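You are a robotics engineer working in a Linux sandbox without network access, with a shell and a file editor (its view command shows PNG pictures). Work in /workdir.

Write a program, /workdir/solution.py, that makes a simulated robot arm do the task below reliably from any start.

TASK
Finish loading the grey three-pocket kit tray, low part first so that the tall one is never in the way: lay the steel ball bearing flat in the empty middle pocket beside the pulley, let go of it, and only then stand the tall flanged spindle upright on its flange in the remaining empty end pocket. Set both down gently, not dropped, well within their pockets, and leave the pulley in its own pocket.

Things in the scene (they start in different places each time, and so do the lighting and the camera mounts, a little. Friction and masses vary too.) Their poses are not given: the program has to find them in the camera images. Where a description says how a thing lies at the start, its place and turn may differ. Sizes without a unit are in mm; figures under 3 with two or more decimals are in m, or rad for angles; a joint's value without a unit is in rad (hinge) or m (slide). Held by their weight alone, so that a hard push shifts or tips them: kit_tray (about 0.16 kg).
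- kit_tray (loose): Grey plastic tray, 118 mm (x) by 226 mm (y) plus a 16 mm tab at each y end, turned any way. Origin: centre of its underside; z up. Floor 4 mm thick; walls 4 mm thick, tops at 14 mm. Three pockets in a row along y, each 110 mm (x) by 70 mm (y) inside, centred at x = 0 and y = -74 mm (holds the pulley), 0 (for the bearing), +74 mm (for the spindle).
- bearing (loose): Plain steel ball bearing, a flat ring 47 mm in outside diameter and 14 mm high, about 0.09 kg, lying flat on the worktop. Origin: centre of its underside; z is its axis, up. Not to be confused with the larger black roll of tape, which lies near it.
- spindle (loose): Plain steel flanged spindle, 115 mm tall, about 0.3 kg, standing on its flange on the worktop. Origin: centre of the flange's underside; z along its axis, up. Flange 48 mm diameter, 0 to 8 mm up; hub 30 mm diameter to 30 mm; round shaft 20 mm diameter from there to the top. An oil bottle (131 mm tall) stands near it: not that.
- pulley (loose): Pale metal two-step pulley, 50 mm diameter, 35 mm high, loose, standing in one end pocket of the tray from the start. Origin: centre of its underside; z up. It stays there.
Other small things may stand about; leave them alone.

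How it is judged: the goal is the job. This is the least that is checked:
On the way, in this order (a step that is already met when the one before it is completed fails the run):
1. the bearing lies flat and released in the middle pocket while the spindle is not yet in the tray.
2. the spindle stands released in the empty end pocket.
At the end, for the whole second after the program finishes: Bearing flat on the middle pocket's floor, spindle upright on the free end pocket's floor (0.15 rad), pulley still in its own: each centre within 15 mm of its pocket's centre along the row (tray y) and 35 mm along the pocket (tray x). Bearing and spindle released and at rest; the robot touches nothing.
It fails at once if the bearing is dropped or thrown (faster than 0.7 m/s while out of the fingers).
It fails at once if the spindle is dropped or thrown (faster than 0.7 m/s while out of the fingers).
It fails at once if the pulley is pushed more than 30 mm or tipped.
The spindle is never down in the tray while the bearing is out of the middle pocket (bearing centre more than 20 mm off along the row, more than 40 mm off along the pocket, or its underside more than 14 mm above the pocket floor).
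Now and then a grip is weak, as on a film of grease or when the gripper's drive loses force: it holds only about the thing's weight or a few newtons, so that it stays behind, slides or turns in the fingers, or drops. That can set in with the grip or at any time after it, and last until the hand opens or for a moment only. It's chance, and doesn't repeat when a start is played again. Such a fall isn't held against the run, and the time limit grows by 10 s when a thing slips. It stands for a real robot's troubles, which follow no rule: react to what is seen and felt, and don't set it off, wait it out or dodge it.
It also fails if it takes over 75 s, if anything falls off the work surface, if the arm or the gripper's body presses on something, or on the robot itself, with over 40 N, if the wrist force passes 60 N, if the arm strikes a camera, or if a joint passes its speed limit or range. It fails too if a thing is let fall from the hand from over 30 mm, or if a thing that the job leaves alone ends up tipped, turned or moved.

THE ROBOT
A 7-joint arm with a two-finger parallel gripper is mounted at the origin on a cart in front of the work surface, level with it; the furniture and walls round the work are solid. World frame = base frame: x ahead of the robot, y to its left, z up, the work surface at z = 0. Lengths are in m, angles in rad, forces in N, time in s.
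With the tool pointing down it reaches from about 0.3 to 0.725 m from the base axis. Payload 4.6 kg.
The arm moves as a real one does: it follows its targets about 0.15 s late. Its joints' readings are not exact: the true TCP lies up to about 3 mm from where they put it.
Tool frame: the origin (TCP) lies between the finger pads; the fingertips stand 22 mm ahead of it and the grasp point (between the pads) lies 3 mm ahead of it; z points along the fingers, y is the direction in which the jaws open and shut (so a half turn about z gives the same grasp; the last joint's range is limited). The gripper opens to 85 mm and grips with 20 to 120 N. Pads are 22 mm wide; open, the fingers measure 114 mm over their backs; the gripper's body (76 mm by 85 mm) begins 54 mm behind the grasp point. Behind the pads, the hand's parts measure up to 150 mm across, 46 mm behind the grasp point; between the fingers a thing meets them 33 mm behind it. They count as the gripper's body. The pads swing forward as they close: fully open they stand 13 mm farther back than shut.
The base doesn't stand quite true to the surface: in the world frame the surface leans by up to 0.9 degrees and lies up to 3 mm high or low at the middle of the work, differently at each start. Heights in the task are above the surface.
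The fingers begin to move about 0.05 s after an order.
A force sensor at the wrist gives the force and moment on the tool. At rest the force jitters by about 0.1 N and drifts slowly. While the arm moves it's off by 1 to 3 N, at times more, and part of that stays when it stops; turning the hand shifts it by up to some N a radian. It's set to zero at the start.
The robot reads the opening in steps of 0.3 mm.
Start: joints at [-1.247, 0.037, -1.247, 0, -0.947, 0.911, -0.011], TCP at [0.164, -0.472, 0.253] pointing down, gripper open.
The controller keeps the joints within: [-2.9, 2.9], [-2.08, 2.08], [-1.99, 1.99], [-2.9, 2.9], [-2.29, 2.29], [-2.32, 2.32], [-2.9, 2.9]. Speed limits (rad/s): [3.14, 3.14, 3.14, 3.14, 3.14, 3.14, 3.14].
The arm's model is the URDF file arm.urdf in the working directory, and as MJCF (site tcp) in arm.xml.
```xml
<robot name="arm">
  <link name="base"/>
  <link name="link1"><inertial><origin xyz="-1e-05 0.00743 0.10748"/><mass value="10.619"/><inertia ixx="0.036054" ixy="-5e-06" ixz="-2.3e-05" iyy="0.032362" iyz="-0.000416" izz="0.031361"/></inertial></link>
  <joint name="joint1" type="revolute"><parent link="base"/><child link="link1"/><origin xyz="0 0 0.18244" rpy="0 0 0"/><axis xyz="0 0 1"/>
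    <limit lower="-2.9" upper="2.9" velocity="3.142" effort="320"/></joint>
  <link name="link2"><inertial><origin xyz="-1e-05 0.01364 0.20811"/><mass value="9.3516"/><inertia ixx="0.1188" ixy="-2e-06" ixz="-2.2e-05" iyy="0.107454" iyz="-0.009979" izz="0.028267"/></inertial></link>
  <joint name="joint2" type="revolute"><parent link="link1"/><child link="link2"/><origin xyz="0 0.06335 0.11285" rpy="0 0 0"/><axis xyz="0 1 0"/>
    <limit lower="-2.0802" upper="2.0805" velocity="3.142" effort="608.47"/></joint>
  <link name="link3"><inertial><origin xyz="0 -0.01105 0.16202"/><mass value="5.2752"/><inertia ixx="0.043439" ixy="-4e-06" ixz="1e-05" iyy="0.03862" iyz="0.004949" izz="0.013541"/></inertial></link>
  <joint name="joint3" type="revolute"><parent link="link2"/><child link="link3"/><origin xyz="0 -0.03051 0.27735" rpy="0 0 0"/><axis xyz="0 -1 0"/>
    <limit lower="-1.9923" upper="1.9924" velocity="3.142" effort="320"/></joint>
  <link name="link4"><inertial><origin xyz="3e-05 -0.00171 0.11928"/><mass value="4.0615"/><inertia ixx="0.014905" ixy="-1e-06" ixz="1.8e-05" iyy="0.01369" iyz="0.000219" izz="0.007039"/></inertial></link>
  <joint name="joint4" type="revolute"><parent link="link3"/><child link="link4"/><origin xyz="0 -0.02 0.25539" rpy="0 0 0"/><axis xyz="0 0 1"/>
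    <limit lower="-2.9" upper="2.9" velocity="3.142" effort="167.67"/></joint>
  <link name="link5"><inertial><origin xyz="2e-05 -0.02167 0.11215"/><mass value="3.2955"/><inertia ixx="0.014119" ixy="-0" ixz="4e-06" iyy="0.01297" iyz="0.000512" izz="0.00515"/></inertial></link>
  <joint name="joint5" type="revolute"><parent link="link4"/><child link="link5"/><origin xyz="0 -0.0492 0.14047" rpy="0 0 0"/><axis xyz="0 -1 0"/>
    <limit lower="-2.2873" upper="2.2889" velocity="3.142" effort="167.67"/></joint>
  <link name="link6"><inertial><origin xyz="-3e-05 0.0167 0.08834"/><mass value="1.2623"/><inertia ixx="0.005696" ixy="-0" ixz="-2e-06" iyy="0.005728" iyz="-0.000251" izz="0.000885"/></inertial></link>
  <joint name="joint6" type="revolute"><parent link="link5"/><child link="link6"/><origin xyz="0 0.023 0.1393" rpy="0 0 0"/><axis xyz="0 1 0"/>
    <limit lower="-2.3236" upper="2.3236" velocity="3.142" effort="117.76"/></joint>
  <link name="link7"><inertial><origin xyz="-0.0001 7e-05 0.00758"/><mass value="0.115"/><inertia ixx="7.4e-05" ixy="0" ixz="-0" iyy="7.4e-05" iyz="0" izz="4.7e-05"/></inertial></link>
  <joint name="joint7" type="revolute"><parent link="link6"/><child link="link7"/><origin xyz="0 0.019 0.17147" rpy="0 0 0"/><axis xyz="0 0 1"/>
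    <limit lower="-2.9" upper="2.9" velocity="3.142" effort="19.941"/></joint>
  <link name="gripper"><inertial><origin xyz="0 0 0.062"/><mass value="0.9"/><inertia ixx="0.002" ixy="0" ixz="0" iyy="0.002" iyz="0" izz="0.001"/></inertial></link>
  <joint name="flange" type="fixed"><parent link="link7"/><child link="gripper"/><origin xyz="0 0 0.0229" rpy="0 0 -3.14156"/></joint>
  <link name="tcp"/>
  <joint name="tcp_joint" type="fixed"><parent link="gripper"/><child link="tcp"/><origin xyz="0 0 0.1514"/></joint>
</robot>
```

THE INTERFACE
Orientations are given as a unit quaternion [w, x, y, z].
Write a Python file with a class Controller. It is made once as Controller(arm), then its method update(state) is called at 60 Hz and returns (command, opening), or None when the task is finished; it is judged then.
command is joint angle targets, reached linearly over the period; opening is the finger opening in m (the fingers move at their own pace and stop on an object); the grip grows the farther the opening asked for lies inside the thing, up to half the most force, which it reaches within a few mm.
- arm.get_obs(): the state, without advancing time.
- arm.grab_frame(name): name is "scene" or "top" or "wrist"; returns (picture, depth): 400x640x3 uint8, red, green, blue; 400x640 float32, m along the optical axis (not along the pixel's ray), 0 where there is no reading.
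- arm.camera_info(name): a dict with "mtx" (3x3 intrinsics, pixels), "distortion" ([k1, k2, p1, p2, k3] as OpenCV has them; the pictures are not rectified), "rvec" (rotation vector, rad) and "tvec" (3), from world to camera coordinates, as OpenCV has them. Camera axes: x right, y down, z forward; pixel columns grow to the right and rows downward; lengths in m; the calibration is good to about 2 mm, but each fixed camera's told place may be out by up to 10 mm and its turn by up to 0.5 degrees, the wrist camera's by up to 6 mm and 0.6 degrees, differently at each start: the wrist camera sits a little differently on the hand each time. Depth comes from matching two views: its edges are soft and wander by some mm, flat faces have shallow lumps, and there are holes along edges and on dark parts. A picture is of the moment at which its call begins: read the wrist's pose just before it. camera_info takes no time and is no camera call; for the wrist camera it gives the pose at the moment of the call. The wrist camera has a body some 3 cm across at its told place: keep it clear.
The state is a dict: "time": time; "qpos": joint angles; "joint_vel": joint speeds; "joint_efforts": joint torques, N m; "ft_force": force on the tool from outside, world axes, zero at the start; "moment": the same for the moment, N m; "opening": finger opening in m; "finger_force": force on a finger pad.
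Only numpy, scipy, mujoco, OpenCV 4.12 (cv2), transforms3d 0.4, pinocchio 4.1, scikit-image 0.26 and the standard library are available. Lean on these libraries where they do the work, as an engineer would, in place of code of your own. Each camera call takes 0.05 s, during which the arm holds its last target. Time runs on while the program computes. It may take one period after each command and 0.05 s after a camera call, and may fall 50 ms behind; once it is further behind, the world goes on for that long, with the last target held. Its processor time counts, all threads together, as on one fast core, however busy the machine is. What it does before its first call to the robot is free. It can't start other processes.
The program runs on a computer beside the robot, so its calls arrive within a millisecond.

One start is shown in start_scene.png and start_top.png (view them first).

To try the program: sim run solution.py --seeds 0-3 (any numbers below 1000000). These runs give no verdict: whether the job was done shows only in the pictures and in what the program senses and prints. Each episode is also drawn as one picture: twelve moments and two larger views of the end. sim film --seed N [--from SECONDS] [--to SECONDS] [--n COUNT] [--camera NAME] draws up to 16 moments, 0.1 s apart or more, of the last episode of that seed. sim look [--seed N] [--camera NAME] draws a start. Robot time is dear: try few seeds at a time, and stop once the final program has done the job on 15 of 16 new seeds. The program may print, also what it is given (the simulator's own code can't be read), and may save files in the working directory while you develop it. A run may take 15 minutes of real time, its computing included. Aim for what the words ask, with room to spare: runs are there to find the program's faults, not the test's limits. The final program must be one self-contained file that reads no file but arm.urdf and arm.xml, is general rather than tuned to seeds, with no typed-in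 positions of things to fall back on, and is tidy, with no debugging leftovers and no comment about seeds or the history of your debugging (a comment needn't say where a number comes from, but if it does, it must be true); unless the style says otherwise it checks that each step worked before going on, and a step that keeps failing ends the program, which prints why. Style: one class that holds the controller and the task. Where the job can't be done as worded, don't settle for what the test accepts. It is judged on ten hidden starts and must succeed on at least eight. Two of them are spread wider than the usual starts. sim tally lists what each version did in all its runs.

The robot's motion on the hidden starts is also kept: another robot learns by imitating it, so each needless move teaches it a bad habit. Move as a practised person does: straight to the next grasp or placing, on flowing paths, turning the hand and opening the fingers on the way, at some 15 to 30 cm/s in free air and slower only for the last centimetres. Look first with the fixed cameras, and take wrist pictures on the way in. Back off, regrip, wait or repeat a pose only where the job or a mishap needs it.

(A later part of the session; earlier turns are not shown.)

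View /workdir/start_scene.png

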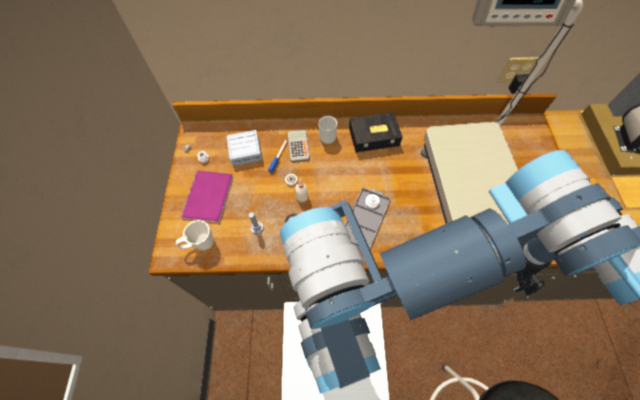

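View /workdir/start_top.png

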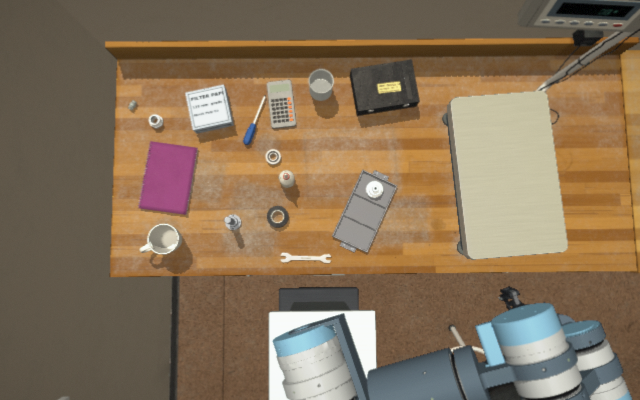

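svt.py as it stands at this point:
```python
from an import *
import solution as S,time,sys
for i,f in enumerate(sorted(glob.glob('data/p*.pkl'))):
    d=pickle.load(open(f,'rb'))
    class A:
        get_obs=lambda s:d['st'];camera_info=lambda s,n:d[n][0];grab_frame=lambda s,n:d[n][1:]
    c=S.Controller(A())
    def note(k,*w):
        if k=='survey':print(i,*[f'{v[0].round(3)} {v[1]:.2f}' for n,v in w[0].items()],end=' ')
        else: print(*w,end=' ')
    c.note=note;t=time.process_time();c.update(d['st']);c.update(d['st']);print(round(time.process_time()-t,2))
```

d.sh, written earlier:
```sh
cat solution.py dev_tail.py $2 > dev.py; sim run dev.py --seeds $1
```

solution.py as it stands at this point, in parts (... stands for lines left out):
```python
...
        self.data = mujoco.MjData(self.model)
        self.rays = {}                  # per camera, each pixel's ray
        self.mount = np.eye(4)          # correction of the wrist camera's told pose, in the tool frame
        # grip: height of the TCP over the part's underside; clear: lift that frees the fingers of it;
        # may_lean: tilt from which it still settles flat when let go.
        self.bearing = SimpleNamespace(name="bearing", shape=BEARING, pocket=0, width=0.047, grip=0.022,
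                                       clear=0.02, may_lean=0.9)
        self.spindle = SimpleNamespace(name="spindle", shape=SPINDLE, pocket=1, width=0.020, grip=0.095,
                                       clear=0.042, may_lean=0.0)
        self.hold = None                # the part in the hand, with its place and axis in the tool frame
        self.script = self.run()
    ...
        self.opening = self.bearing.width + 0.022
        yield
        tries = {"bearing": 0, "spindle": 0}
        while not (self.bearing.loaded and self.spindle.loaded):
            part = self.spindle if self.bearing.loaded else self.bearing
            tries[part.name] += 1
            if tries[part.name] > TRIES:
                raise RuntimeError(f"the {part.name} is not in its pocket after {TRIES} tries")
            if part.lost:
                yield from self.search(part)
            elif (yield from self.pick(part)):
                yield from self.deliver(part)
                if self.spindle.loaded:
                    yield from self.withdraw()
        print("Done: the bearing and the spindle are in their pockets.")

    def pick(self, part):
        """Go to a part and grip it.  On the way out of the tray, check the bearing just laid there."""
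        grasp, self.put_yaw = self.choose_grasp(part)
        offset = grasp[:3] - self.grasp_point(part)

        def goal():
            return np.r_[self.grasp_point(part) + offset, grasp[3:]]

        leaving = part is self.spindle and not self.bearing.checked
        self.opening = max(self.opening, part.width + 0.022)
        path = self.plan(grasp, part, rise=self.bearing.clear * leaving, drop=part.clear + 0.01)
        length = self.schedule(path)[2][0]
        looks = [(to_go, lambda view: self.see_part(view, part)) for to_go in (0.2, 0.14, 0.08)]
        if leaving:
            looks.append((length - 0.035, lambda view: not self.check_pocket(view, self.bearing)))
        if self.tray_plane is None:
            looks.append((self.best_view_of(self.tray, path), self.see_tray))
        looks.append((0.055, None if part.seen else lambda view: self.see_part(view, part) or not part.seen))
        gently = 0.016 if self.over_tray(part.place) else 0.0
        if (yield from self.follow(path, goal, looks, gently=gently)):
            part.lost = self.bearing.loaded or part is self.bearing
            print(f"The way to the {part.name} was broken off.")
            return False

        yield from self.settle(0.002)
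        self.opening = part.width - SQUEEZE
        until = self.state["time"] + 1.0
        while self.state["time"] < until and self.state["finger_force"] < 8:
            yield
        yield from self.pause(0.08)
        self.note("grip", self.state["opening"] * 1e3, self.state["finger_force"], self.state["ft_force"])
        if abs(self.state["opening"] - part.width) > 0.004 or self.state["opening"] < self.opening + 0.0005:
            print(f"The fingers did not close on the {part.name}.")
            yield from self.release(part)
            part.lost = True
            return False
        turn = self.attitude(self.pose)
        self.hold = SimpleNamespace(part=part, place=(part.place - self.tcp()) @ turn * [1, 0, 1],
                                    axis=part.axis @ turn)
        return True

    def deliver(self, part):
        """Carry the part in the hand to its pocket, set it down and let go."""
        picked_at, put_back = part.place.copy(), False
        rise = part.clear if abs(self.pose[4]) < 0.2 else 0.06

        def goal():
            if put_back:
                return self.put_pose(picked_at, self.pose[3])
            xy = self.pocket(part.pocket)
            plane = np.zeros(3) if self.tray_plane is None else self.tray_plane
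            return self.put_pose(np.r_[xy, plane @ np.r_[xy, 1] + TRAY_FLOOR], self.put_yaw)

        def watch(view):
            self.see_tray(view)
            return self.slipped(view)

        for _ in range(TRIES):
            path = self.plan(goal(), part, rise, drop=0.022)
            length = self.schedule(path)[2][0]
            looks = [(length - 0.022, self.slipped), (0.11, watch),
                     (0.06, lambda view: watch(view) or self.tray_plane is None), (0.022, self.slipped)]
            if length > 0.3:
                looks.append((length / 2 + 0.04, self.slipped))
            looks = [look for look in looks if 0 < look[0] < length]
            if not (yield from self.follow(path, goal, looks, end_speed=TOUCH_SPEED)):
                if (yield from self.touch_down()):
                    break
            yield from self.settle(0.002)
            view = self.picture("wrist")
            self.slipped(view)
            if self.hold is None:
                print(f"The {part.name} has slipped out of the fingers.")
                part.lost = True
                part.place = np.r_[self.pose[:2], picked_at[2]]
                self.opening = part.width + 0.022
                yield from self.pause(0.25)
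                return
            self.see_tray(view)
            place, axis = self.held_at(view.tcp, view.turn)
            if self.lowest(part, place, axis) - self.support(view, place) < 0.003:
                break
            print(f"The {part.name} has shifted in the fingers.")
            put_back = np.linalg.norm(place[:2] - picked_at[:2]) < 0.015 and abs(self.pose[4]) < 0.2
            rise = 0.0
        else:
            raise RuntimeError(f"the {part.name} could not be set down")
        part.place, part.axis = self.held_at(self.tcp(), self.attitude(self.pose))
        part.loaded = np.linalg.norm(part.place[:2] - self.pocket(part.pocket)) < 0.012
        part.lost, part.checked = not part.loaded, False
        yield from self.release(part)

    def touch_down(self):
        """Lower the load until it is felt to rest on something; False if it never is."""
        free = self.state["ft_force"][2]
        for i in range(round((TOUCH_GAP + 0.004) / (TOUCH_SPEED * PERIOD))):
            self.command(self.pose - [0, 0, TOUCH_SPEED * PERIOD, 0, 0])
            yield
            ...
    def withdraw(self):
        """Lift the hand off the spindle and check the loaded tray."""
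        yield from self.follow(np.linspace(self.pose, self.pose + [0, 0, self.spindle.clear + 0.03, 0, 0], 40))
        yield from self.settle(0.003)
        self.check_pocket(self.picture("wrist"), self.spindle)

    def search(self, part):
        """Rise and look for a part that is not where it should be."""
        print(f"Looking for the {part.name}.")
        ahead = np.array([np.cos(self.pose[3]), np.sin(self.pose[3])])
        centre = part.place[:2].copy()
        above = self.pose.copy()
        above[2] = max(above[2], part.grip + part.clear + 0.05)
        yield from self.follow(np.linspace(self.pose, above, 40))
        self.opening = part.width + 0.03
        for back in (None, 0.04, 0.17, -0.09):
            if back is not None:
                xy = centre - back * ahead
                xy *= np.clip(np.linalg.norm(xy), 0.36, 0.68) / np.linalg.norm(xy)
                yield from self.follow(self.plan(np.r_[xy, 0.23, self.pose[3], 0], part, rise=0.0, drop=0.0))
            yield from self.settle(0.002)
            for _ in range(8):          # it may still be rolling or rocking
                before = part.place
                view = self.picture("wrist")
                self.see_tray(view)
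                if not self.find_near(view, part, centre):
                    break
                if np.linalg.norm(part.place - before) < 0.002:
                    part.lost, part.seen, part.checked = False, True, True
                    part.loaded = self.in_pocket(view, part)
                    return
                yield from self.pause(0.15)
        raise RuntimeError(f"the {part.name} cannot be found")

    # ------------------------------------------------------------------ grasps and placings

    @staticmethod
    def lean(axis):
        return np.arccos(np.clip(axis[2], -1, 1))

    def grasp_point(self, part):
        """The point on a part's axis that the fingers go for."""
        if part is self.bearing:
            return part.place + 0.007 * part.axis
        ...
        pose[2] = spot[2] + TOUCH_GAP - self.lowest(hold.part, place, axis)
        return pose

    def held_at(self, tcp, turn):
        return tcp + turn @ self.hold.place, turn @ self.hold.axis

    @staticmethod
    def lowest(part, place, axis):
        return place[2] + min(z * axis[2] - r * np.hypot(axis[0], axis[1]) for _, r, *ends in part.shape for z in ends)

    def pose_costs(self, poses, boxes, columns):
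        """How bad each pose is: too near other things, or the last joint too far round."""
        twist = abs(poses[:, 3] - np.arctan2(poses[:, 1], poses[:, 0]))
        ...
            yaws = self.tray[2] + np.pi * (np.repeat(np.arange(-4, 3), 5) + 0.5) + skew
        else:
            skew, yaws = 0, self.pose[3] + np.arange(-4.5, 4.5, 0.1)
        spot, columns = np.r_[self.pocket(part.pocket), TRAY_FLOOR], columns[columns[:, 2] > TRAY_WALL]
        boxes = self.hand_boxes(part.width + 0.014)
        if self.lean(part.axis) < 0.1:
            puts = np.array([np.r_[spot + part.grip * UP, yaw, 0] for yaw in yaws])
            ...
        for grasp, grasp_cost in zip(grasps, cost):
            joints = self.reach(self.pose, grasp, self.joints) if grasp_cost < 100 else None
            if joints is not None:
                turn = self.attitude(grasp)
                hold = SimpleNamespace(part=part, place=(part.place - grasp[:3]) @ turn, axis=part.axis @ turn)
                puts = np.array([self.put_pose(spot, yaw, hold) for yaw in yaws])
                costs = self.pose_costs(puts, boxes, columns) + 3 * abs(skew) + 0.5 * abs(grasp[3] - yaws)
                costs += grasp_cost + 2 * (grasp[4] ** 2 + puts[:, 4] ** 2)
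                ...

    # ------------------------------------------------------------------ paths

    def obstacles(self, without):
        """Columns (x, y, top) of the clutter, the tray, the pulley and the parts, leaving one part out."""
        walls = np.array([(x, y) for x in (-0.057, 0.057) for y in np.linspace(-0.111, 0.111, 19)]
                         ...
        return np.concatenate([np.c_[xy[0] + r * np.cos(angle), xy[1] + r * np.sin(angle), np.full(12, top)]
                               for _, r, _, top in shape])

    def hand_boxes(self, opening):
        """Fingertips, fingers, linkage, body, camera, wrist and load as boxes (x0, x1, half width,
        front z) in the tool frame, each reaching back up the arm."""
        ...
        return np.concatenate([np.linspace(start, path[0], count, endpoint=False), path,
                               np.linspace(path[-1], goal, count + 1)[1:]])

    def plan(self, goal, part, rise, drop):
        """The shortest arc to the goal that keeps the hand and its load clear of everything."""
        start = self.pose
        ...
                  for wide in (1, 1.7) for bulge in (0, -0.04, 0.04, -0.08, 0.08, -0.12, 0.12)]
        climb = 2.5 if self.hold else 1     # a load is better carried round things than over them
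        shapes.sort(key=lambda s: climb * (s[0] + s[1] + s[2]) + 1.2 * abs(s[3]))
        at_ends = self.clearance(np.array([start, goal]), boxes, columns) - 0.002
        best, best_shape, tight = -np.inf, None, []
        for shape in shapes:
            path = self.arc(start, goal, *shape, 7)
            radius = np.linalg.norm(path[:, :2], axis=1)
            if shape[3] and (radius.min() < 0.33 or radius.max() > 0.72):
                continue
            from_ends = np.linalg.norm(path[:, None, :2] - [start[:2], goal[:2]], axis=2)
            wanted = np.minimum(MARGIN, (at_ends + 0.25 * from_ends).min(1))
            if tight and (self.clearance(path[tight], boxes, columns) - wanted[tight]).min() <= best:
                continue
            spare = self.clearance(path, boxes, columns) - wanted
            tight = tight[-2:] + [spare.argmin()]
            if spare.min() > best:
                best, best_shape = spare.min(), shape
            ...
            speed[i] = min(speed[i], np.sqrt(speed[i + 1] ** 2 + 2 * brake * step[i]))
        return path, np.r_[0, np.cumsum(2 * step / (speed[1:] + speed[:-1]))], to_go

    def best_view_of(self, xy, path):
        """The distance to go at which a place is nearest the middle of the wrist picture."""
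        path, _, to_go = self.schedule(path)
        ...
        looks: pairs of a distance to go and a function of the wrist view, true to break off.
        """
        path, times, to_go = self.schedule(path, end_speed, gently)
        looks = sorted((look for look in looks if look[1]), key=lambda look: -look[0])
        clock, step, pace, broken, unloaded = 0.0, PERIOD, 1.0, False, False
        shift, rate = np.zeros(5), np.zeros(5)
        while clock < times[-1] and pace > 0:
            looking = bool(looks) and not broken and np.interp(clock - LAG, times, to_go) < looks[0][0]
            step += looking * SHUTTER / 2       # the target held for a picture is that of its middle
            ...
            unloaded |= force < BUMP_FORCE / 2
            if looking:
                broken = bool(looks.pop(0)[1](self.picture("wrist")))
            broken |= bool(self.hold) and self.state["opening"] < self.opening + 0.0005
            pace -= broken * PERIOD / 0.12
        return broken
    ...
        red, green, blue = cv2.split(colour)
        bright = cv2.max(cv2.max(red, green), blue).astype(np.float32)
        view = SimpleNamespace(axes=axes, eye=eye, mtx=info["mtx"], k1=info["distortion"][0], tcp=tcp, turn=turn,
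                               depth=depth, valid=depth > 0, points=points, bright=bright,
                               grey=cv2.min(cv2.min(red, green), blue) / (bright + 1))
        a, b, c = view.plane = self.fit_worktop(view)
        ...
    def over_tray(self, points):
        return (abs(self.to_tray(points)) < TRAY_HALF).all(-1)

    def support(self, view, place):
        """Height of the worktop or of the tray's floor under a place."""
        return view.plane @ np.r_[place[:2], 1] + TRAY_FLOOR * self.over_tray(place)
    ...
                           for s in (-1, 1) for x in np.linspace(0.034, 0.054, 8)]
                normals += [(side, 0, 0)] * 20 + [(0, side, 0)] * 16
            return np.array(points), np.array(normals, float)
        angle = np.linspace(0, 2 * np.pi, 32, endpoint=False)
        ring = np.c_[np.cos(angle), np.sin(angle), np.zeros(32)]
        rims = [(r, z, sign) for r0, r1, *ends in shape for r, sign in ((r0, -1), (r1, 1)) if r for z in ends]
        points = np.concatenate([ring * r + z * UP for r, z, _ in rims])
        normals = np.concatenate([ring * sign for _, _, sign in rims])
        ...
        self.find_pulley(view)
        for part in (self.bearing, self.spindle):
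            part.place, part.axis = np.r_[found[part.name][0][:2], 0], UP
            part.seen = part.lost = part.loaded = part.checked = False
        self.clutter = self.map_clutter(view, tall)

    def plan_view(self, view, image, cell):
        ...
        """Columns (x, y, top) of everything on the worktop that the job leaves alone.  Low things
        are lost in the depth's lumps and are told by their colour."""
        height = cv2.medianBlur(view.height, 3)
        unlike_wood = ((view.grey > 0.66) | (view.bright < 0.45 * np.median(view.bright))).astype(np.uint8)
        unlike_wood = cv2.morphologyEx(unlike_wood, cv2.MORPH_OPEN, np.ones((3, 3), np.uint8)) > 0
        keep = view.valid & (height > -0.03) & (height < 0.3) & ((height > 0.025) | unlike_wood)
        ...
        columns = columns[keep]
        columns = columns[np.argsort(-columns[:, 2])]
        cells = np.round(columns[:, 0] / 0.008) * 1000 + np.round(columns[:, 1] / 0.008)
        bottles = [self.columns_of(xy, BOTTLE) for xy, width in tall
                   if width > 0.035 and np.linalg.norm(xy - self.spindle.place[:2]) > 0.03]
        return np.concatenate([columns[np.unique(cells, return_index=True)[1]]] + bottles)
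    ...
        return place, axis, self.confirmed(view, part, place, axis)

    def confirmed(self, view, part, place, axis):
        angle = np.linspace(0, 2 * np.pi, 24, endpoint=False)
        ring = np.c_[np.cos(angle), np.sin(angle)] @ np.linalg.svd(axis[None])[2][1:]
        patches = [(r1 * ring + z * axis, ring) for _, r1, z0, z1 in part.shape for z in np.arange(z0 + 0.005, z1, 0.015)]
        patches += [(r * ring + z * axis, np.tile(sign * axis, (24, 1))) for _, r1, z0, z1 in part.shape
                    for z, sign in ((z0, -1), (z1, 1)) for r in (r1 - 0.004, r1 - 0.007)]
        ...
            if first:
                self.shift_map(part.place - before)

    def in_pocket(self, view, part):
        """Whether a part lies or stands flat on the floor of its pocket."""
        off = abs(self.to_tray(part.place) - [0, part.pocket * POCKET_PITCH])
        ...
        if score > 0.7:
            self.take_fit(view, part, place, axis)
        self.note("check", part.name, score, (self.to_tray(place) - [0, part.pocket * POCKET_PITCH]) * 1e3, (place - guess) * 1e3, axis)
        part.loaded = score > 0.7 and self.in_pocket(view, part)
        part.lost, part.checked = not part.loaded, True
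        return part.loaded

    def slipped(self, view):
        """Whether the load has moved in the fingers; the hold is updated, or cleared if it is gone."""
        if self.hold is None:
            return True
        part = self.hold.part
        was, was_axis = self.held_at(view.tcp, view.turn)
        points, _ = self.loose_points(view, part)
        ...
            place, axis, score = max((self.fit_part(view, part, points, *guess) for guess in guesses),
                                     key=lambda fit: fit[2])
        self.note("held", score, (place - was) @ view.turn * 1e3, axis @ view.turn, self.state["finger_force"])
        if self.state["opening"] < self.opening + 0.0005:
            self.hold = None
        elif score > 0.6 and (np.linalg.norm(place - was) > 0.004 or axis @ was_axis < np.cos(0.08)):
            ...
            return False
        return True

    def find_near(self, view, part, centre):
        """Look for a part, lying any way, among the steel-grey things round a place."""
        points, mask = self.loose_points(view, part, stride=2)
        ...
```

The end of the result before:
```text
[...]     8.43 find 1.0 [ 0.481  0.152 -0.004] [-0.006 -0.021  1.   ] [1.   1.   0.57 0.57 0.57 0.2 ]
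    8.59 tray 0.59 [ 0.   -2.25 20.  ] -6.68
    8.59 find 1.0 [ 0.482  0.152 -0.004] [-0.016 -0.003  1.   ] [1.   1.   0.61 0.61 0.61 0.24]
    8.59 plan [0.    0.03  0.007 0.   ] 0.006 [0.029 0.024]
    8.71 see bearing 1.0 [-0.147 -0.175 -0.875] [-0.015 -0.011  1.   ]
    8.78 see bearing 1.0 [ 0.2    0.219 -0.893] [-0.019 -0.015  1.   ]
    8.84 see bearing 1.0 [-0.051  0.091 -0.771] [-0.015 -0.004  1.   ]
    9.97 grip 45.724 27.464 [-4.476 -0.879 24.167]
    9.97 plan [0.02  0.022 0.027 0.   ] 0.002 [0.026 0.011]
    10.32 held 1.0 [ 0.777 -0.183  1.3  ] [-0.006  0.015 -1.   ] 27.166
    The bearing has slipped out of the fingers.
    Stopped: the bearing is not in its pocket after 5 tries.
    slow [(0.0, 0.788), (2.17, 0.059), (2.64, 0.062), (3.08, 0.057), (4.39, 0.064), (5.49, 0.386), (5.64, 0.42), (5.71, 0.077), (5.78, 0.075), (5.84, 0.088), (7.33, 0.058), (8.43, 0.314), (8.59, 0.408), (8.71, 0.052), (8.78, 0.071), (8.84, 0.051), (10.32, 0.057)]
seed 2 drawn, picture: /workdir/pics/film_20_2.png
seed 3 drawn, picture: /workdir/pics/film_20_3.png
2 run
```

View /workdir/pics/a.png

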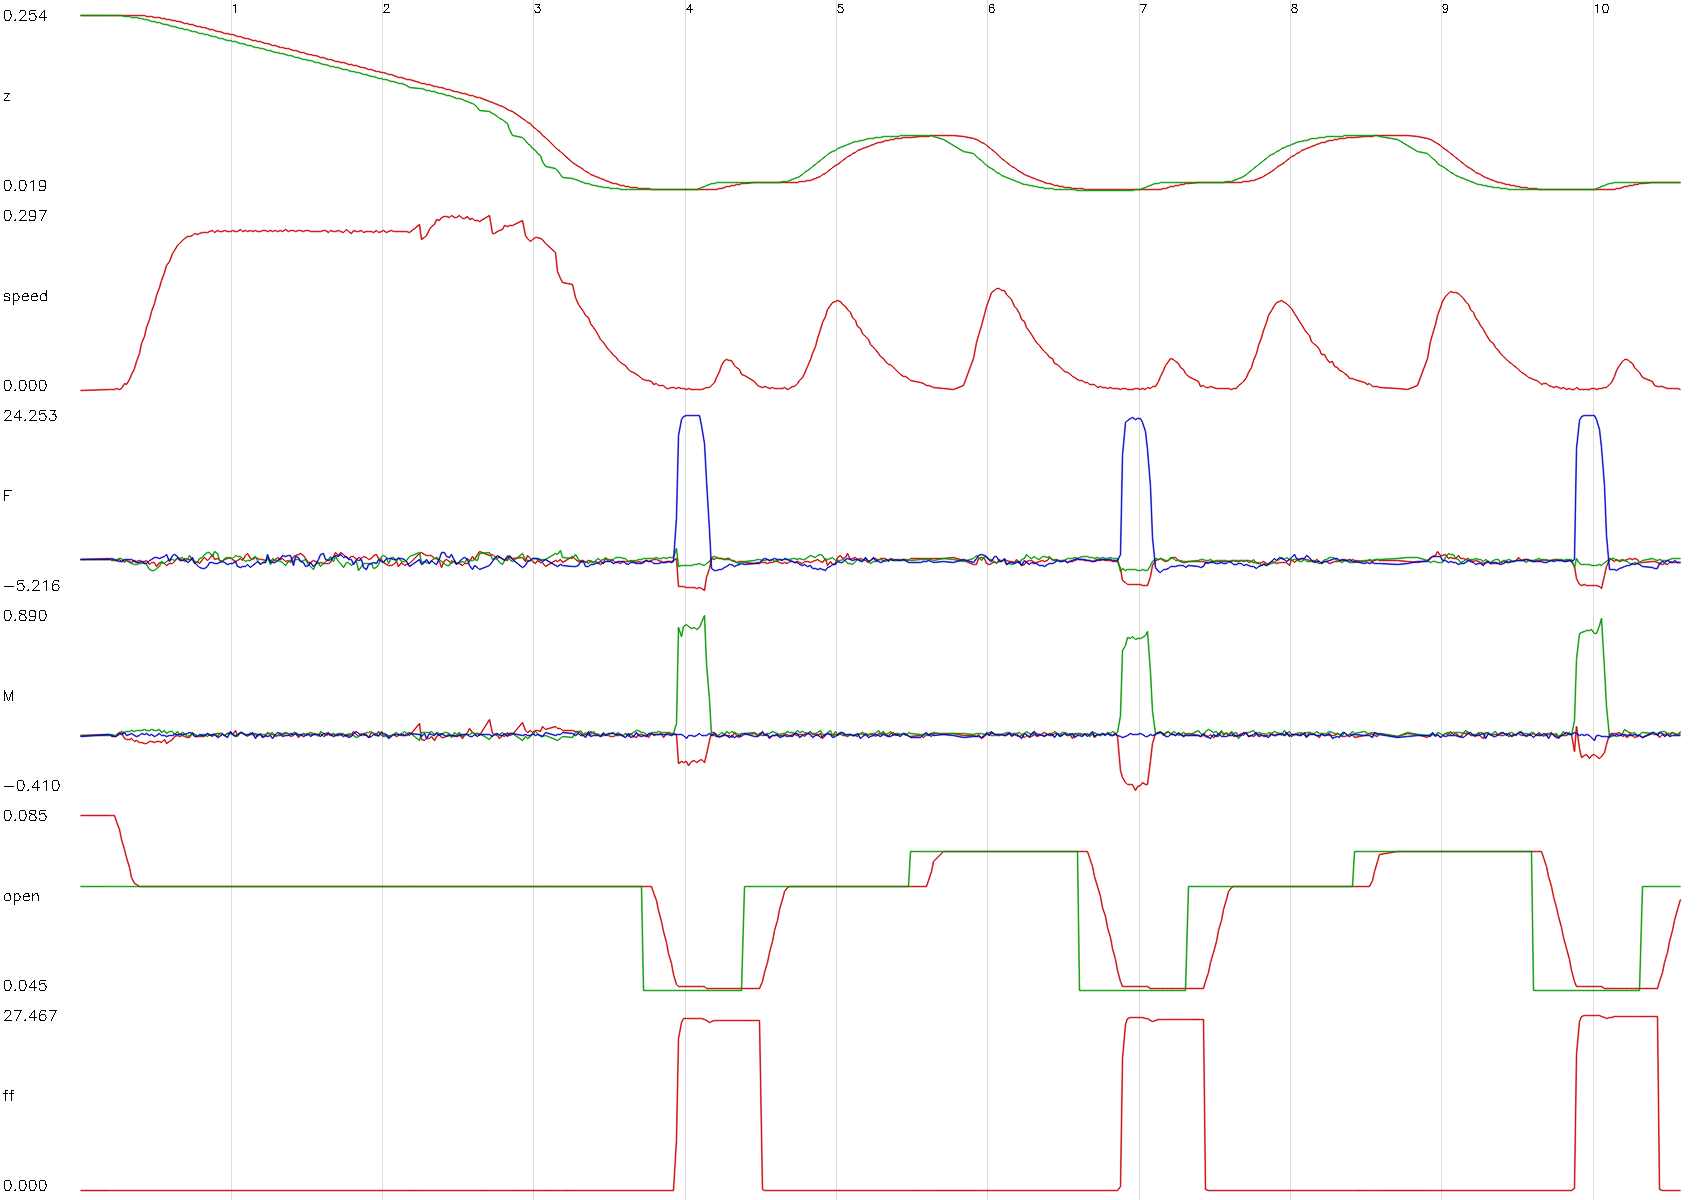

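```bash
cd /workdir; python - <<'E'
s=open('solution.py').read()
def rep(a,b):
    global s
    assert s.count(a)==1,(s.count(a),a);s=s.replace(a,b)
def between(a,b,new):
    global s
    i=s.index(a);j=s.index(b,i);s=s[:i]+new+s[j:]
between("        tries = {","    def touch_down",'''        while not (self.bearing.loaded and self.spindle.loaded):
            part = self.spindle if self.bearing.loaded else self.bearing
            if part.lost:
                yield from self.search(part)
                continue
            part.tries += 1
            if part.tries > TRIES:
                raise RuntimeError(f"the {part.name} is not in its pocket after {TRIES} tries")
            if (yield from self.approach(part)) and (yield from self.grip(part)):
                yield from self.deliver(part)
            if self.spindle.loaded:
                yield from self.withdraw()
        print("Done: the bearing and the spindle are in their pockets.")

    def approach(self, part):
        """Bring the open fingers round a part.  On leaving the tray, check the bearing just laid there."""
        grasp, self.put_yaw = self.choose_grasp(part)
        offset = grasp[:3] - self.grasp_point(part)

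        def goal():
            return np.r_[self.grasp_point(part) + offset, grasp[3:]]

        def see(view):
            self.see_part(view, part)

        leaving = part is self.spindle and not self.bearing.checked
        self.opening = max(self.opening, part.width + 0.022)
        path = self.plan(grasp, rise=self.bearing.clear * leaving, drop=part.clear + 0.01)
        looks = [(0.2, see), (0.13, see), (0.065, lambda view: see(view) or not part.seen)]
        if leaving:
            looks.append((self.length(path) - 0.035, lambda view: not self.check_pocket(view, self.bearing)))
        if self.tray_plane is None:
            looks.append((self.best_view_of(self.tray, path), self.see_tray))
        if (yield from self.follow(path, goal, looks, gently=0.016 * self.over_tray(part.place))):
            print(f"The way to the {part.name} was broken off.")
            part.lost = not self.bearing.lost
            return False
        yield from self.settle(0.0015)
        return True

    def grip(self, part):
        self.opening = part.width - SQUEEZE
        until = self.state["time"] + 0.7
        while self.state["time"] < until and self.state["finger_force"] < FIRM:
            yield
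        yield from self.pause(0.03)
        self.note("grip", self.state["opening"] * 1e3, self.state["finger_force"], self.state["ft_force"])
        if self.state["finger_force"] < FIRM or abs(self.state["opening"] - part.width) > 0.004:
            print(f"The fingers have no firm grip on the {part.name}.")
            yield from self.release(part)
            part.lost = True
            return False
        self.hold = self.held_from(part, self.tcp(), self.attitude(self.pose))
        return True

    def deliver(self, part):
        """Carry the part in the hand to its pocket, set it down and let go.  One that slips on the
        way is set down where it is, if there is room, to be gripped afresh."""
        rise, aside = part.clear if abs(self.pose[4]) < 0.2 else 0.06, None

        def goal():
            if aside is not None:
                return self.put_pose(aside, self.pose[3])
            xy = self.pocket(part.pocket)
            return self.put_pose(np.r_[xy, self.worktop_at(xy) + TRAY_FLOOR], self.put_yaw)

        def watch(view):
            self.see_tray(view)
            return self.slipped(view)

        for _ in range(TRIES):
            path = self.plan(goal(), rise, drop=0.022)
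            length = self.length(path)
            looks = [(0.11, watch), (0.06, lambda view: watch(view) or self.tray_plane is None), (0.022, self.slipped)]
            if length > 0.17:
                looks += [(to_go, self.slipped) for to_go in np.arange(length - 0.02, 0.15, -0.12)]
            if not (yield from self.follow(path, goal, looks, end_speed=TOUCH_SPEED)):
                if (yield from self.touch_down()):
                    break
            yield from self.settle(0.004)
            view = self.picture("wrist")
            if self.state["finger_force"] < EMPTY:
                print(f"The {part.name} has slipped out of the fingers.")
                part.place, part.lost = np.r_[self.pose[:2], 0], True
                yield from self.release(part)
                return
            self.slipped(view)
            self.see_tray(view)
            place, axis = self.held_at(view.tcp, view.turn)
            spot = np.r_[place[:2], self.support(view, place)]
            self.note("halted", place, axis, self.lowest(part, place, axis) - spot[2], self.state["finger_force"])
            if self.lowest(part, place, axis) < spot[2] + 0.002:
                break
            print(f"The carrying of the {part.name} was broken off.")
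            rise, aside = 0.0, spot if self.room_to_set_down(spot) else None
        else:
            raise RuntimeError(f"the {part.name} could not be set down")
        part.place, part.axis = self.held_at(self.tcp(), self.attitude(self.pose))
        part.loaded = np.linalg.norm(part.place[:2] - self.pocket(part.pocket)) < 0.012
        part.lost, part.checked = not part.loaded, False
        yield from self.release(part)

    def room_to_set_down(self, spot):
        pose = self.put_pose(spot, self.pose[3])
        if self.over_tray(spot) or abs(pose[4] - self.pose[4]) > 0.4:
            return False
        return self.clearance(pose[None], self.hand_boxes(self.opening + 0.02), self.obstacles(self.hold.part))[0] > 0.006

''')
between("    def search(","    # ------------------------------------------------------------------ grasps",'''    def search(self, part):
        """Look for a part that is not where it should be: from where the hand is, then from higher up."""
        print(f"Looking for the {part.name}.")
        centre, ahead = part.place[:2].copy(), np.array([np.cos(self.pose[3]), np.sin(self.pose[3])])
        spots = [centre - back * ahead for back in (0.04, 0.17, -0.09)]
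        spots = [xy * np.clip(np.linalg.norm(xy), 0.36, 0.68) / np.linalg.norm(xy) for xy in spots]
        above = np.r_[self.pose[:2], max(self.pose[2], part.grip + part.clear + 0.06), self.pose[3:]]
        for pose in [self.pose, above] + [np.r_[xy, 0.23, self.pose[3], 0] for xy in spots]:
            yield from self.follow(self.plan(pose, rise=0.0, drop=0.0))
            yield from self.settle(0.002)
            for _ in range(8):          # it may still be rolling or rocking
                before = part.place
                view = self.picture("wrist")
                self.see_tray(view)
                if not self.find_near(view, part, centre):
                    break
                if np.linalg.norm(part.place - before) < 0.002:
                    part.lost, part.seen, part.checked = False, True, True
                    part.loaded = self.in_pocket(part)
                    return
                yield from self.pause(0.1)
        raise RuntimeError(f"the {part.name} cannot be found")

''')
rep("        yield from self.settle(0.003)\n        self.check_pocket","        yield from self.settle(0.003)\n        self.check_pocket")
rep("def in_pocket(self, view, part)","def in_pocket(self, part)")
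rep("self.in_pocket(view, part)","self.in_pocket(part)")
rep('''    def held_at(''','''    @staticmethod
    def held_from(part, tcp, turn):
        """How a part sits in the hand once the fingers have closed on it and centred it."""
        return SimpleNamespace(part=part, place=(part.place - tcp) @ turn * [1, 0, 1], axis=part.axis @ turn)

    def held_at(''')
rep('''                turn = self.attitude(grasp)
                hold = SimpleNamespace(part=part, place=(part.place - grasp[:3]) @ turn, axis=part.axis @ turn)
''','''                hold = self.held_from(part, grasp[:3], self.attitude(grasp))
''')
between("    def obstacles(","    def hand_boxes",'''    def obstacles(self, *without):
        """Columns (x, y, top) of the clutter, the tray, the pulley and the parts not left out."""
        walls = np.array([(x, y) for x in (-0.057, 0.057) for y in np.linspace(-0.111, 0.111, 19)]
                         + [(x, y) for x in np.linspace(-0.048, 0.048, 9) for y in (-0.111, -0.037, 0.037, 0.111)])
        columns = np.concatenate([self.clutter, np.c_[self.from_tray(walls), np.full(len(walls), TRAY_WALL)],
                                  self.columns_of(PULLEY, np.r_[self.from_tray(self.pulley), TRAY_FLOOR])])
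        columns[:, 2] += self.worktop_at(columns)
        return np.concatenate([columns] + [self.columns_of(part.shape, part.place, part.axis)
                                           for part in (self.bearing, self.spindle)
                                           if not any(part is other for other in without)])

    @staticmethod
    def ring(axis, count):
        """Unit vectors round an axis."""
        angle = np.linspace(0, 2 * np.pi, count, endpoint=False)
        return np.c_[np.cos(angle), np.sin(angle)] @ np.linalg.svd(axis[None])[2][1:]

    def columns_of(self, shape, place, axis=UP):
        return np.concatenate([place + r * self.ring(axis, 12) + top * axis for _, r, _, top in shape])

''')
rep('''        spot, columns = np.r_[self.pocket(part.pocket), TRAY_FLOOR], columns[columns[:, 2] > TRAY_WALL]
''','''        spot = np.r_[self.pocket(part.pocket), self.worktop_at(self.tray) + TRAY_FLOOR]
        columns = columns[columns[:, 2] > spot[2] + TRAY_WALL]
''')
between("    def plan(self","        extra =",'''    def plan(self, goal, rise, drop):
        """The shortest arc to the goal that keeps the hand and its load clear of everything."""
        start = self.pose
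        span = np.linalg.norm(goal[:2] - start[:2])
        if span < 0.005 and not rise and abs(goal - start)[3:].max() < 0.45:
            return np.linspace(start, goal, 60)
        boxes, columns = self.hand_boxes(self.opening), self.obstacles(self.bearing, self.spindle)
        line = np.linspace(start[:2], goal[:2], 8)
        groups = [columns[np.linalg.norm(columns[:, None, :2] - line, axis=2).min(1) < 0.24]]
        groups += [self.columns_of(part.shape, part.place, part.axis) for part in (self.bearing, self.spindle)
                   if not part.lost and not (self.hold and self.hold.part is part)]
        at_ends = [self.clearance(np.array([start, goal]), boxes, group) - 0.002 for group in groups]

        def spare_room(poses):  # what is close at an end of the path may be close near that end too
            from_ends = np.linalg.norm(poses[:, None, :2] - [start[:2], goal[:2]], axis=2)
            return np.min([self.clearance(poses, boxes, group) - np.minimum(MARGIN, (ends + 0.25 * from_ends).min(1))
                           for group, ends in zip(groups, at_ends)], axis=0)

''')
rep("        at_ends = self.clearance(np.array([start, goal]), boxes, columns) - 0.002\n","")
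between("            from_ends = np.linalg.norm(path[","            tight = tight",'''            if tight and spare_room(path[tight]).min() <= best:
                continue
            spare = spare_room(path)
''')
rep("    def best_view_of",'''    def length(self, path):
        return self.schedule(path)[2][0]

    def best_view_of''')
rep("(look for look in looks if look[1])","(look for look in looks if look[0] < to_go[0])")
rep('''        shift, rate = np.zeros(5), np.zeros(5)
''','''        shift, rate, grip = np.zeros(5), np.zeros(5), self.state["finger_force"]
''')
rep('''self.state["opening"] < self.opening + 0.0005
            pace''','''self.state["finger_force"] < max(0.35 * grip, EMPTY)
            pace''')
between('''        """Whether the load has moved''',"        part = self.hold.part",'''        """Whether the load has moved in the fingers; if so, the hold is brought up to date."""
''')
between('''        if self.state["opening"] < self.opening + 0.0005:''',"    def find_near",'''        moved = score > 0.6 and (np.linalg.norm(place - was) > 0.004 or axis @ was_axis < np.cos(0.08))
        if moved:
            self.hold.place, self.hold.axis = (place - view.tcp) @ view.turn, axis @ view.turn
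        return moved

''')
rep('''    def support(self''','''    def worktop_at(self, points):
        """Height of the worktop as last seen round the tray."""
        a, b, c = np.zeros(3) if self.tray_plane is None else self.tray_plane
        return a * points[..., 0] + b * points[..., 1] + c

    def support(self''')
rep("self.columns_of(xy, BOTTLE)","self.columns_of(BOTTLE, np.r_[xy, 0])")
rep('''        angle = np.linspace(0, 2 * np.pi, 32, endpoint=False)
        ring = np.c_[np.cos(angle), np.sin(angle), np.zeros(32)]
''','''        ring = self.ring(UP, 32)
''')
rep('''        angle = np.linspace(0, 2 * np.pi, 24, endpoint=False)
        ring = np.c_[np.cos(angle), np.sin(angle)] @ np.linalg.svd(axis[None])[2][1:]
''','''        ring = self.ring(axis, 24)
''')
rep("            part.seen = part.lost = part.loaded = part.checked = False\n","")
rep("clear=0.02, may_lean=0.9)","clear=0.02, may_lean=0.9, **progress)")
rep("may_lean=0.0)","may_lean=0.0, **progress)")
rep('''        # grip: height''','''        # seen: by the wrist camera; loaded: let go in its pocket; checked: seen there since.
        progress = dict(tries=0, seen=False, lost=False, loaded=False, checked=False)
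        # grip: height''')
rep("MARGIN =",'''FIRM, EMPTY = 10.0, 0.15                # finger forces of a good grip and of an empty hand
MARGIN =''')
rep("points=points, bright=bright,","points=points, bright=bright, bluish=blue > green,")
rep("((view.grey > 0.66) | (view.bright","((view.grey > 0.66) | view.bluish | (view.bright")
open('solution.py','w').write(s)
E
python svt.py | cut -c1-200 | head -4; sh d.sh 2-3 ; python ld.py -2
```

View /workdir/pics/a.png

```text
0 [ 0.529 -0.098  0.093] 0.93 [0.58  0.145 0.   ] 0.91 [0.455 0.165 0.   ] 0.87 -2.4900665 [0.    0.03  0.074 0.   ] 0.002 [array([0.038, 0.038], dtype=float32), array([ 0.038, -0.002], dtype=float32)
1 [ 0.569 -0.077  2.816] 0.91 [0.58  0.254 0.   ] 0.89 [0.508 0.21  0.   ] 0.84 2.1049519 [0.   0.07 0.08 0.  ] 0.002 [array([0.038, 0.023], dtype=float32), array([ 0.038, -0.002], dtype=float32), arr
2 [ 0.554 -0.279  0.582] 0.89 [0.538 0.196 0.   ] 0.79 [0.557 0.053 0.   ] 0.91 -2.014925 [0.    0.05  0.077 0.   ] 0.0014 [array([0.038 , 0.0194], dtype=float32), array([ 0.038, -0.002], dtype=float3
3 [ 0.411 -0.119  0.512] 0.93 [0.487 0.136 0.   ] 0.77 [0.571 0.179 0.   ] 0.94 1.2277699 [0.    0.03  0.069 0.   ] 0.002 [array([0.038, 0.038], dtype=float32), array([ 0.038, -0.002], dtype=float32),
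seed 2: ran (16.1 s, 0.23 s of it while the program computed)
  peaks (forces smoothed over 0.04 s; joint_speed as a share of its limit): {'wrist_N': 22.53, 'joint_speed': 0.26}
  printed:
    0.00 survey {'tray': (array([ 0.554, -0.28 ,  0.582]), 0.8930454254150391), 'bearing': (array([0.538, 0.196, 0.   ]), 0.7907217116582961), 'spindle': (array([0.557, 0.053, 0.   ]), 0.912231660225022)}
    0.00 pulley -2.0764217
    0.35 plan [0.    0.05  0.077 0.   ] 0.001 [array([0.038, 0.02 ], dtype=float32), array([ 0.038, -0.002], dtype=float32), array([0.038, 0.038], dtype=float32)]
    1.48 tray 0.909 [-8.75  2.5   0.  ] -5.306
    3.13 see bearing 1.0 [-3.515 -4.454 -0.756] [ 0.018 -0.014  1.   ]
    3.40 see bearing 1.0 [ 0.626 -1.037 -0.807] [ 0.006 -0.006  1.   ]
    3.65 see bearing 1.0 [ 0.096  0.531 -0.838] [ 0.007 -0.013  1.   ]
    4.53 grip 45.724 27.651 [-5.09  -1.004 24.108]
    4.53 plan [0.04  0.022 0.047 0.12 ] 0.0 [array([0.023, 0.011], dtype=float32), array([0.038, 0.038], dtype=float32)]
    4.92 held 1.0 [-0.213 -0.349  0.961] [ 0.009 -0.012 -1.   ] 27.477
    5.40 held 1.0 [ 0.197 -0.139  1.106] [ 0.004  0.006 -1.   ] 27.477
    5.85 held 1.0 [ 0.124 -0.264  1.147] [ 0.007  0.003 -1.   ] 27.474
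    6.30 held 0.98 [ 0.219 -0.169  1.06 ] [ 0.005 -0.006 -1.   ] 27.472
    6.87 tray 0.653 [ 0.   -3.75  5.  ] -4.616
    6.87 held 1.0 [ 0.332 -0.238  1.091] [ 0.004 -0.004 -1.   ] 27.47
    7.07 tray 0.848 [-0.75  1.5   0.  ] -4.767
    7.07 held 1.0 [ 0.141 -0.055  1.072] [ 0.005  0.003 -1.   ] 27.471
    7.28 held 1.0 [ 0.121 -0.135  1.112] [ 0.007 -0.013 -1.   ] 27.472
    7.92 touch 20 3.258
    8.05 plan [0.02  0.052 0.033 0.   ] 0.002 [array([0.012, 0.038], dtype=float32), array([-0.002,  0.038], dtype=float32), array([ 0.038, -0.002], dtype=float32)]
    8.50 check bearing 1.0 [-0.183  0.625] [ 0.269 -0.44  -0.723] [ 0.    -0.011  1.   ]
    9.30 see spindle 0.185 [1.274 0.845 1.468] [-0.019 -0.084  0.996]
    9.57 see spindle 0.984 [ 1.61  -0.125 -0.474] [-0.006 -0.001  1.   ]
    9.87 see spindle 1.0 [ 1.079 -0.235 -0.608] [-0.006 -0.007  1.   ]
    10.88 grip 19.028 43.64 [-3.687 -1.258 18.175]
    10.88 plan [0.042 0.022 0.039 0.   ] 0.002 [array([0.038, 0.006], dtype=float32), array([0.038, 0.021], dtype=float32)]
    11.27 held 1.0 [-0.958 -0.255  0.656] [ 0.01   0.002 -1.   ] 43.09
    11.77 held 1.0 [-0.725 -0.469  0.52 ] [ 0.009  0.003 -1.   ] 43.05
    12.20 held 1.0 [-0.962  0.308  0.567] [ 0.011 -0.007 -1.   ] 43.039
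    12.67 tray 0.747 [ 0.75 -1.5   0.  ] -4.416
    12.67 held 1.0 [-0.595 -0.035  0.549] [ 0.007 -0.003 -1.   ] 43.038
    12.87 tray 0.752 [-0.75  0.75 -5.  ] -4.281
    12.87 held 1.0 [-0.711  0.255  0.66 ] [ 0.008 -0.006 -1.   ] 43.039
    13.08 held 1.0 [-0.718 -0.122  0.559] [ 0.008 -0.003 -1.   ] 43.046
    13.73 touch 21 7.965
    14.75 check spindle 1.0 [ 0.014 -0.239] [-0.346  0.114 -0.522] [ 0.008 -0.004  1.   ]
    Done: the bearing and the spindle are in their pockets.
    slow [(0.0, 1.226), (0.35, 0.052), (1.48, 0.077), (3.13, 0.071), (3.4, 0.077), (3.65, 0.072), (4.53, 0.124), (4.92, 0.071), (5.4, 0.075), (5.85, 0.078), (6.3, 0.088), (6.87, 0.095), (7.07, 0.076), (7.28, 0.054), (8.5, 0.072), (9.3, 0.091), (9.57, 0.069), (9.87, 0.084), (11.27, 0.051), (11.77, 0.073), (12.2, 0.066), (12.67, 0.115), (12.87, 0.081), (14.75, 0.061)]
seed 3: ran (14.23 s, 0.22 s of it while the program computed)
  peaks (forces smoothed over 0.04 s; joint_speed as a share of its limit): {'wrist_N': 22.89, 'joint_speed': 0.23}
  printed:
    0.00 survey {'tray': (array([ 0.411, -0.119,  0.512]), 0.9262143241034614), 'bearing': (array([0.487, 0.136, 0.   ]), 0.7690173209981715), 'spindle': (array([0.571, 0.179, 0.   ]), 0.9443848553825828)}
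    0.00 pulley 1.3372822
    0.33 plan [0.    0.03  0.069 0.   ] 0.002 [array([0.038, 0.038], dtype=float32), array([ 0.038, -0.002], dtype=float32), array([0.038, 0.023], dtype=float32)]
    2.32 tray 0.811 [ 0.  12.5 -5. ] -5.068
    2.78 see bearing 1.0 [-1.101  1.047 -0.824] [ 0.    -0.009  1.   ]
    3.03 see bearing 1.0 [ 0.518 -1.003 -1.485] [-0.023 -0.015  1.   ]
    3.28 see bearing 1.0 [ 0.216 -0.517 -1.216] [-0.013 -0.019  1.   ]
    4.17 grip 45.724 26.892 [-4.467 -1.32  23.966]
    4.17 plan [0.02  0.022 0.027 0.   ] 0.002 [array([0.038, 0.011], dtype=float32), array([0.024, 0.038], dtype=float32)]
    4.55 held 1.0 [ 0.397 -0.131  1.178] [-0.016  0.005 -1.   ] 26.65
    5.05 held 1.0 [ 0.473 -0.309  1.011] [-0.011  0.006 -1.   ] 26.653
    5.35 tray 0.528 [ 0.75 -0.75 20.  ] -5.564
    5.35 held 1.0 [ 0.141 -0.212  1.118] [-0.011  0.021 -1.   ] 26.654
    5.55 tray 0.0 [ 4.5  -8.25 15.  ] -5.181
    5.55 held 1.0 [ 0.222 -0.266  1.026] [-0.01   0.008 -1.   ] 26.658
    5.77 held 1.0 [ 0.255 -0.188  1.081] [-0.007 -0.003 -1.   ] 26.655
    6.38 touch 19 3.912
    6.52 plan [0.02  0.052 0.034 0.   ] 0.002 [array([0.012, 0.038], dtype=float32), array([-0.002,  0.038], dtype=float32), array([ 0.038, -0.002], dtype=float32)]
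    6.97 check bearing 1.0 [ 0.515 -0.253] [ 0.677  0.059 -0.791] [-0.02  -0.015  1.   ]
    7.80 see spindle 0.694 [ 0.93  -1.406  0.008] [ 0.002 -0.007  1.   ]
    8.07 see spindle 0.572 [ 1.569 -1.758 -0.162] [-0.017 -0.015  1.   ]
    8.37 see spindle 1.0 [ 1.819 -1.728 -0.37 ] [-0.012 -0.009  1.   ]
    9.38 grip 19.028 43.236 [-2.631 -1.183 11.818]
    9.38 plan [0.042 0.022 0.03  0.   ] 0.002 [array([0.038, 0.011], dtype=float32), array([0.038, 0.025], dtype=float32)]
    9.77 held 1.0 [ 0.419 -0.567  0.417] [-0.002  0.004 -1.   ] 42.856
    10.28 held 1.0 [ 0.378 -1.051  0.347] [-0.002  0.008 -1.   ] 42.866
    10.83 tray 0.744 [ 1.5 -1.5 10. ] -5.707
    10.83 held 1.0 [ 0.599 -0.794  0.447] [-0.005  0.005 -1.   ] 42.855
    11.02 tray 0.902 [-0.75  0.75  0.  ] -5.426
    11.02 held 1.0 [ 0.24  -0.667  0.348] [-0.     0.005 -1.   ] 42.878
    11.23 held 1.0 [ 0.52  -0.355  0.386] [-0.003  0.005 -1.   ] 42.876
    11.87 touch 20 3.062
    12.88 check spindle 0.977 [1.419 0.613] [ 0.743  1.142 -0.323] [-0.014 -0.015  1.   ]
    Done: the bearing and the spindle are in their pockets.
    slow [(0.0, 1.227), (2.32, 0.1), (2.78, 0.099), (3.03, 0.066), (3.28, 0.09), (4.55, 0.066), (5.05, 0.052), (5.35, 0.094), (5.55, 0.076), (5.77, 0.065), (6.97, 0.078), (7.8, 0.098), (8.07, 0.088), (9.77, 0.086), (10.28, 0.057), (10.83, 0.089), (11.02, 0.124), (11.23, 0.084), (12.88, 0.06)]
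seed 2 drawn, picture: /workdir/pics/film_22_2.png
seed 3 drawn, picture: /workdir/pics/film_22_3.png
2 run
```

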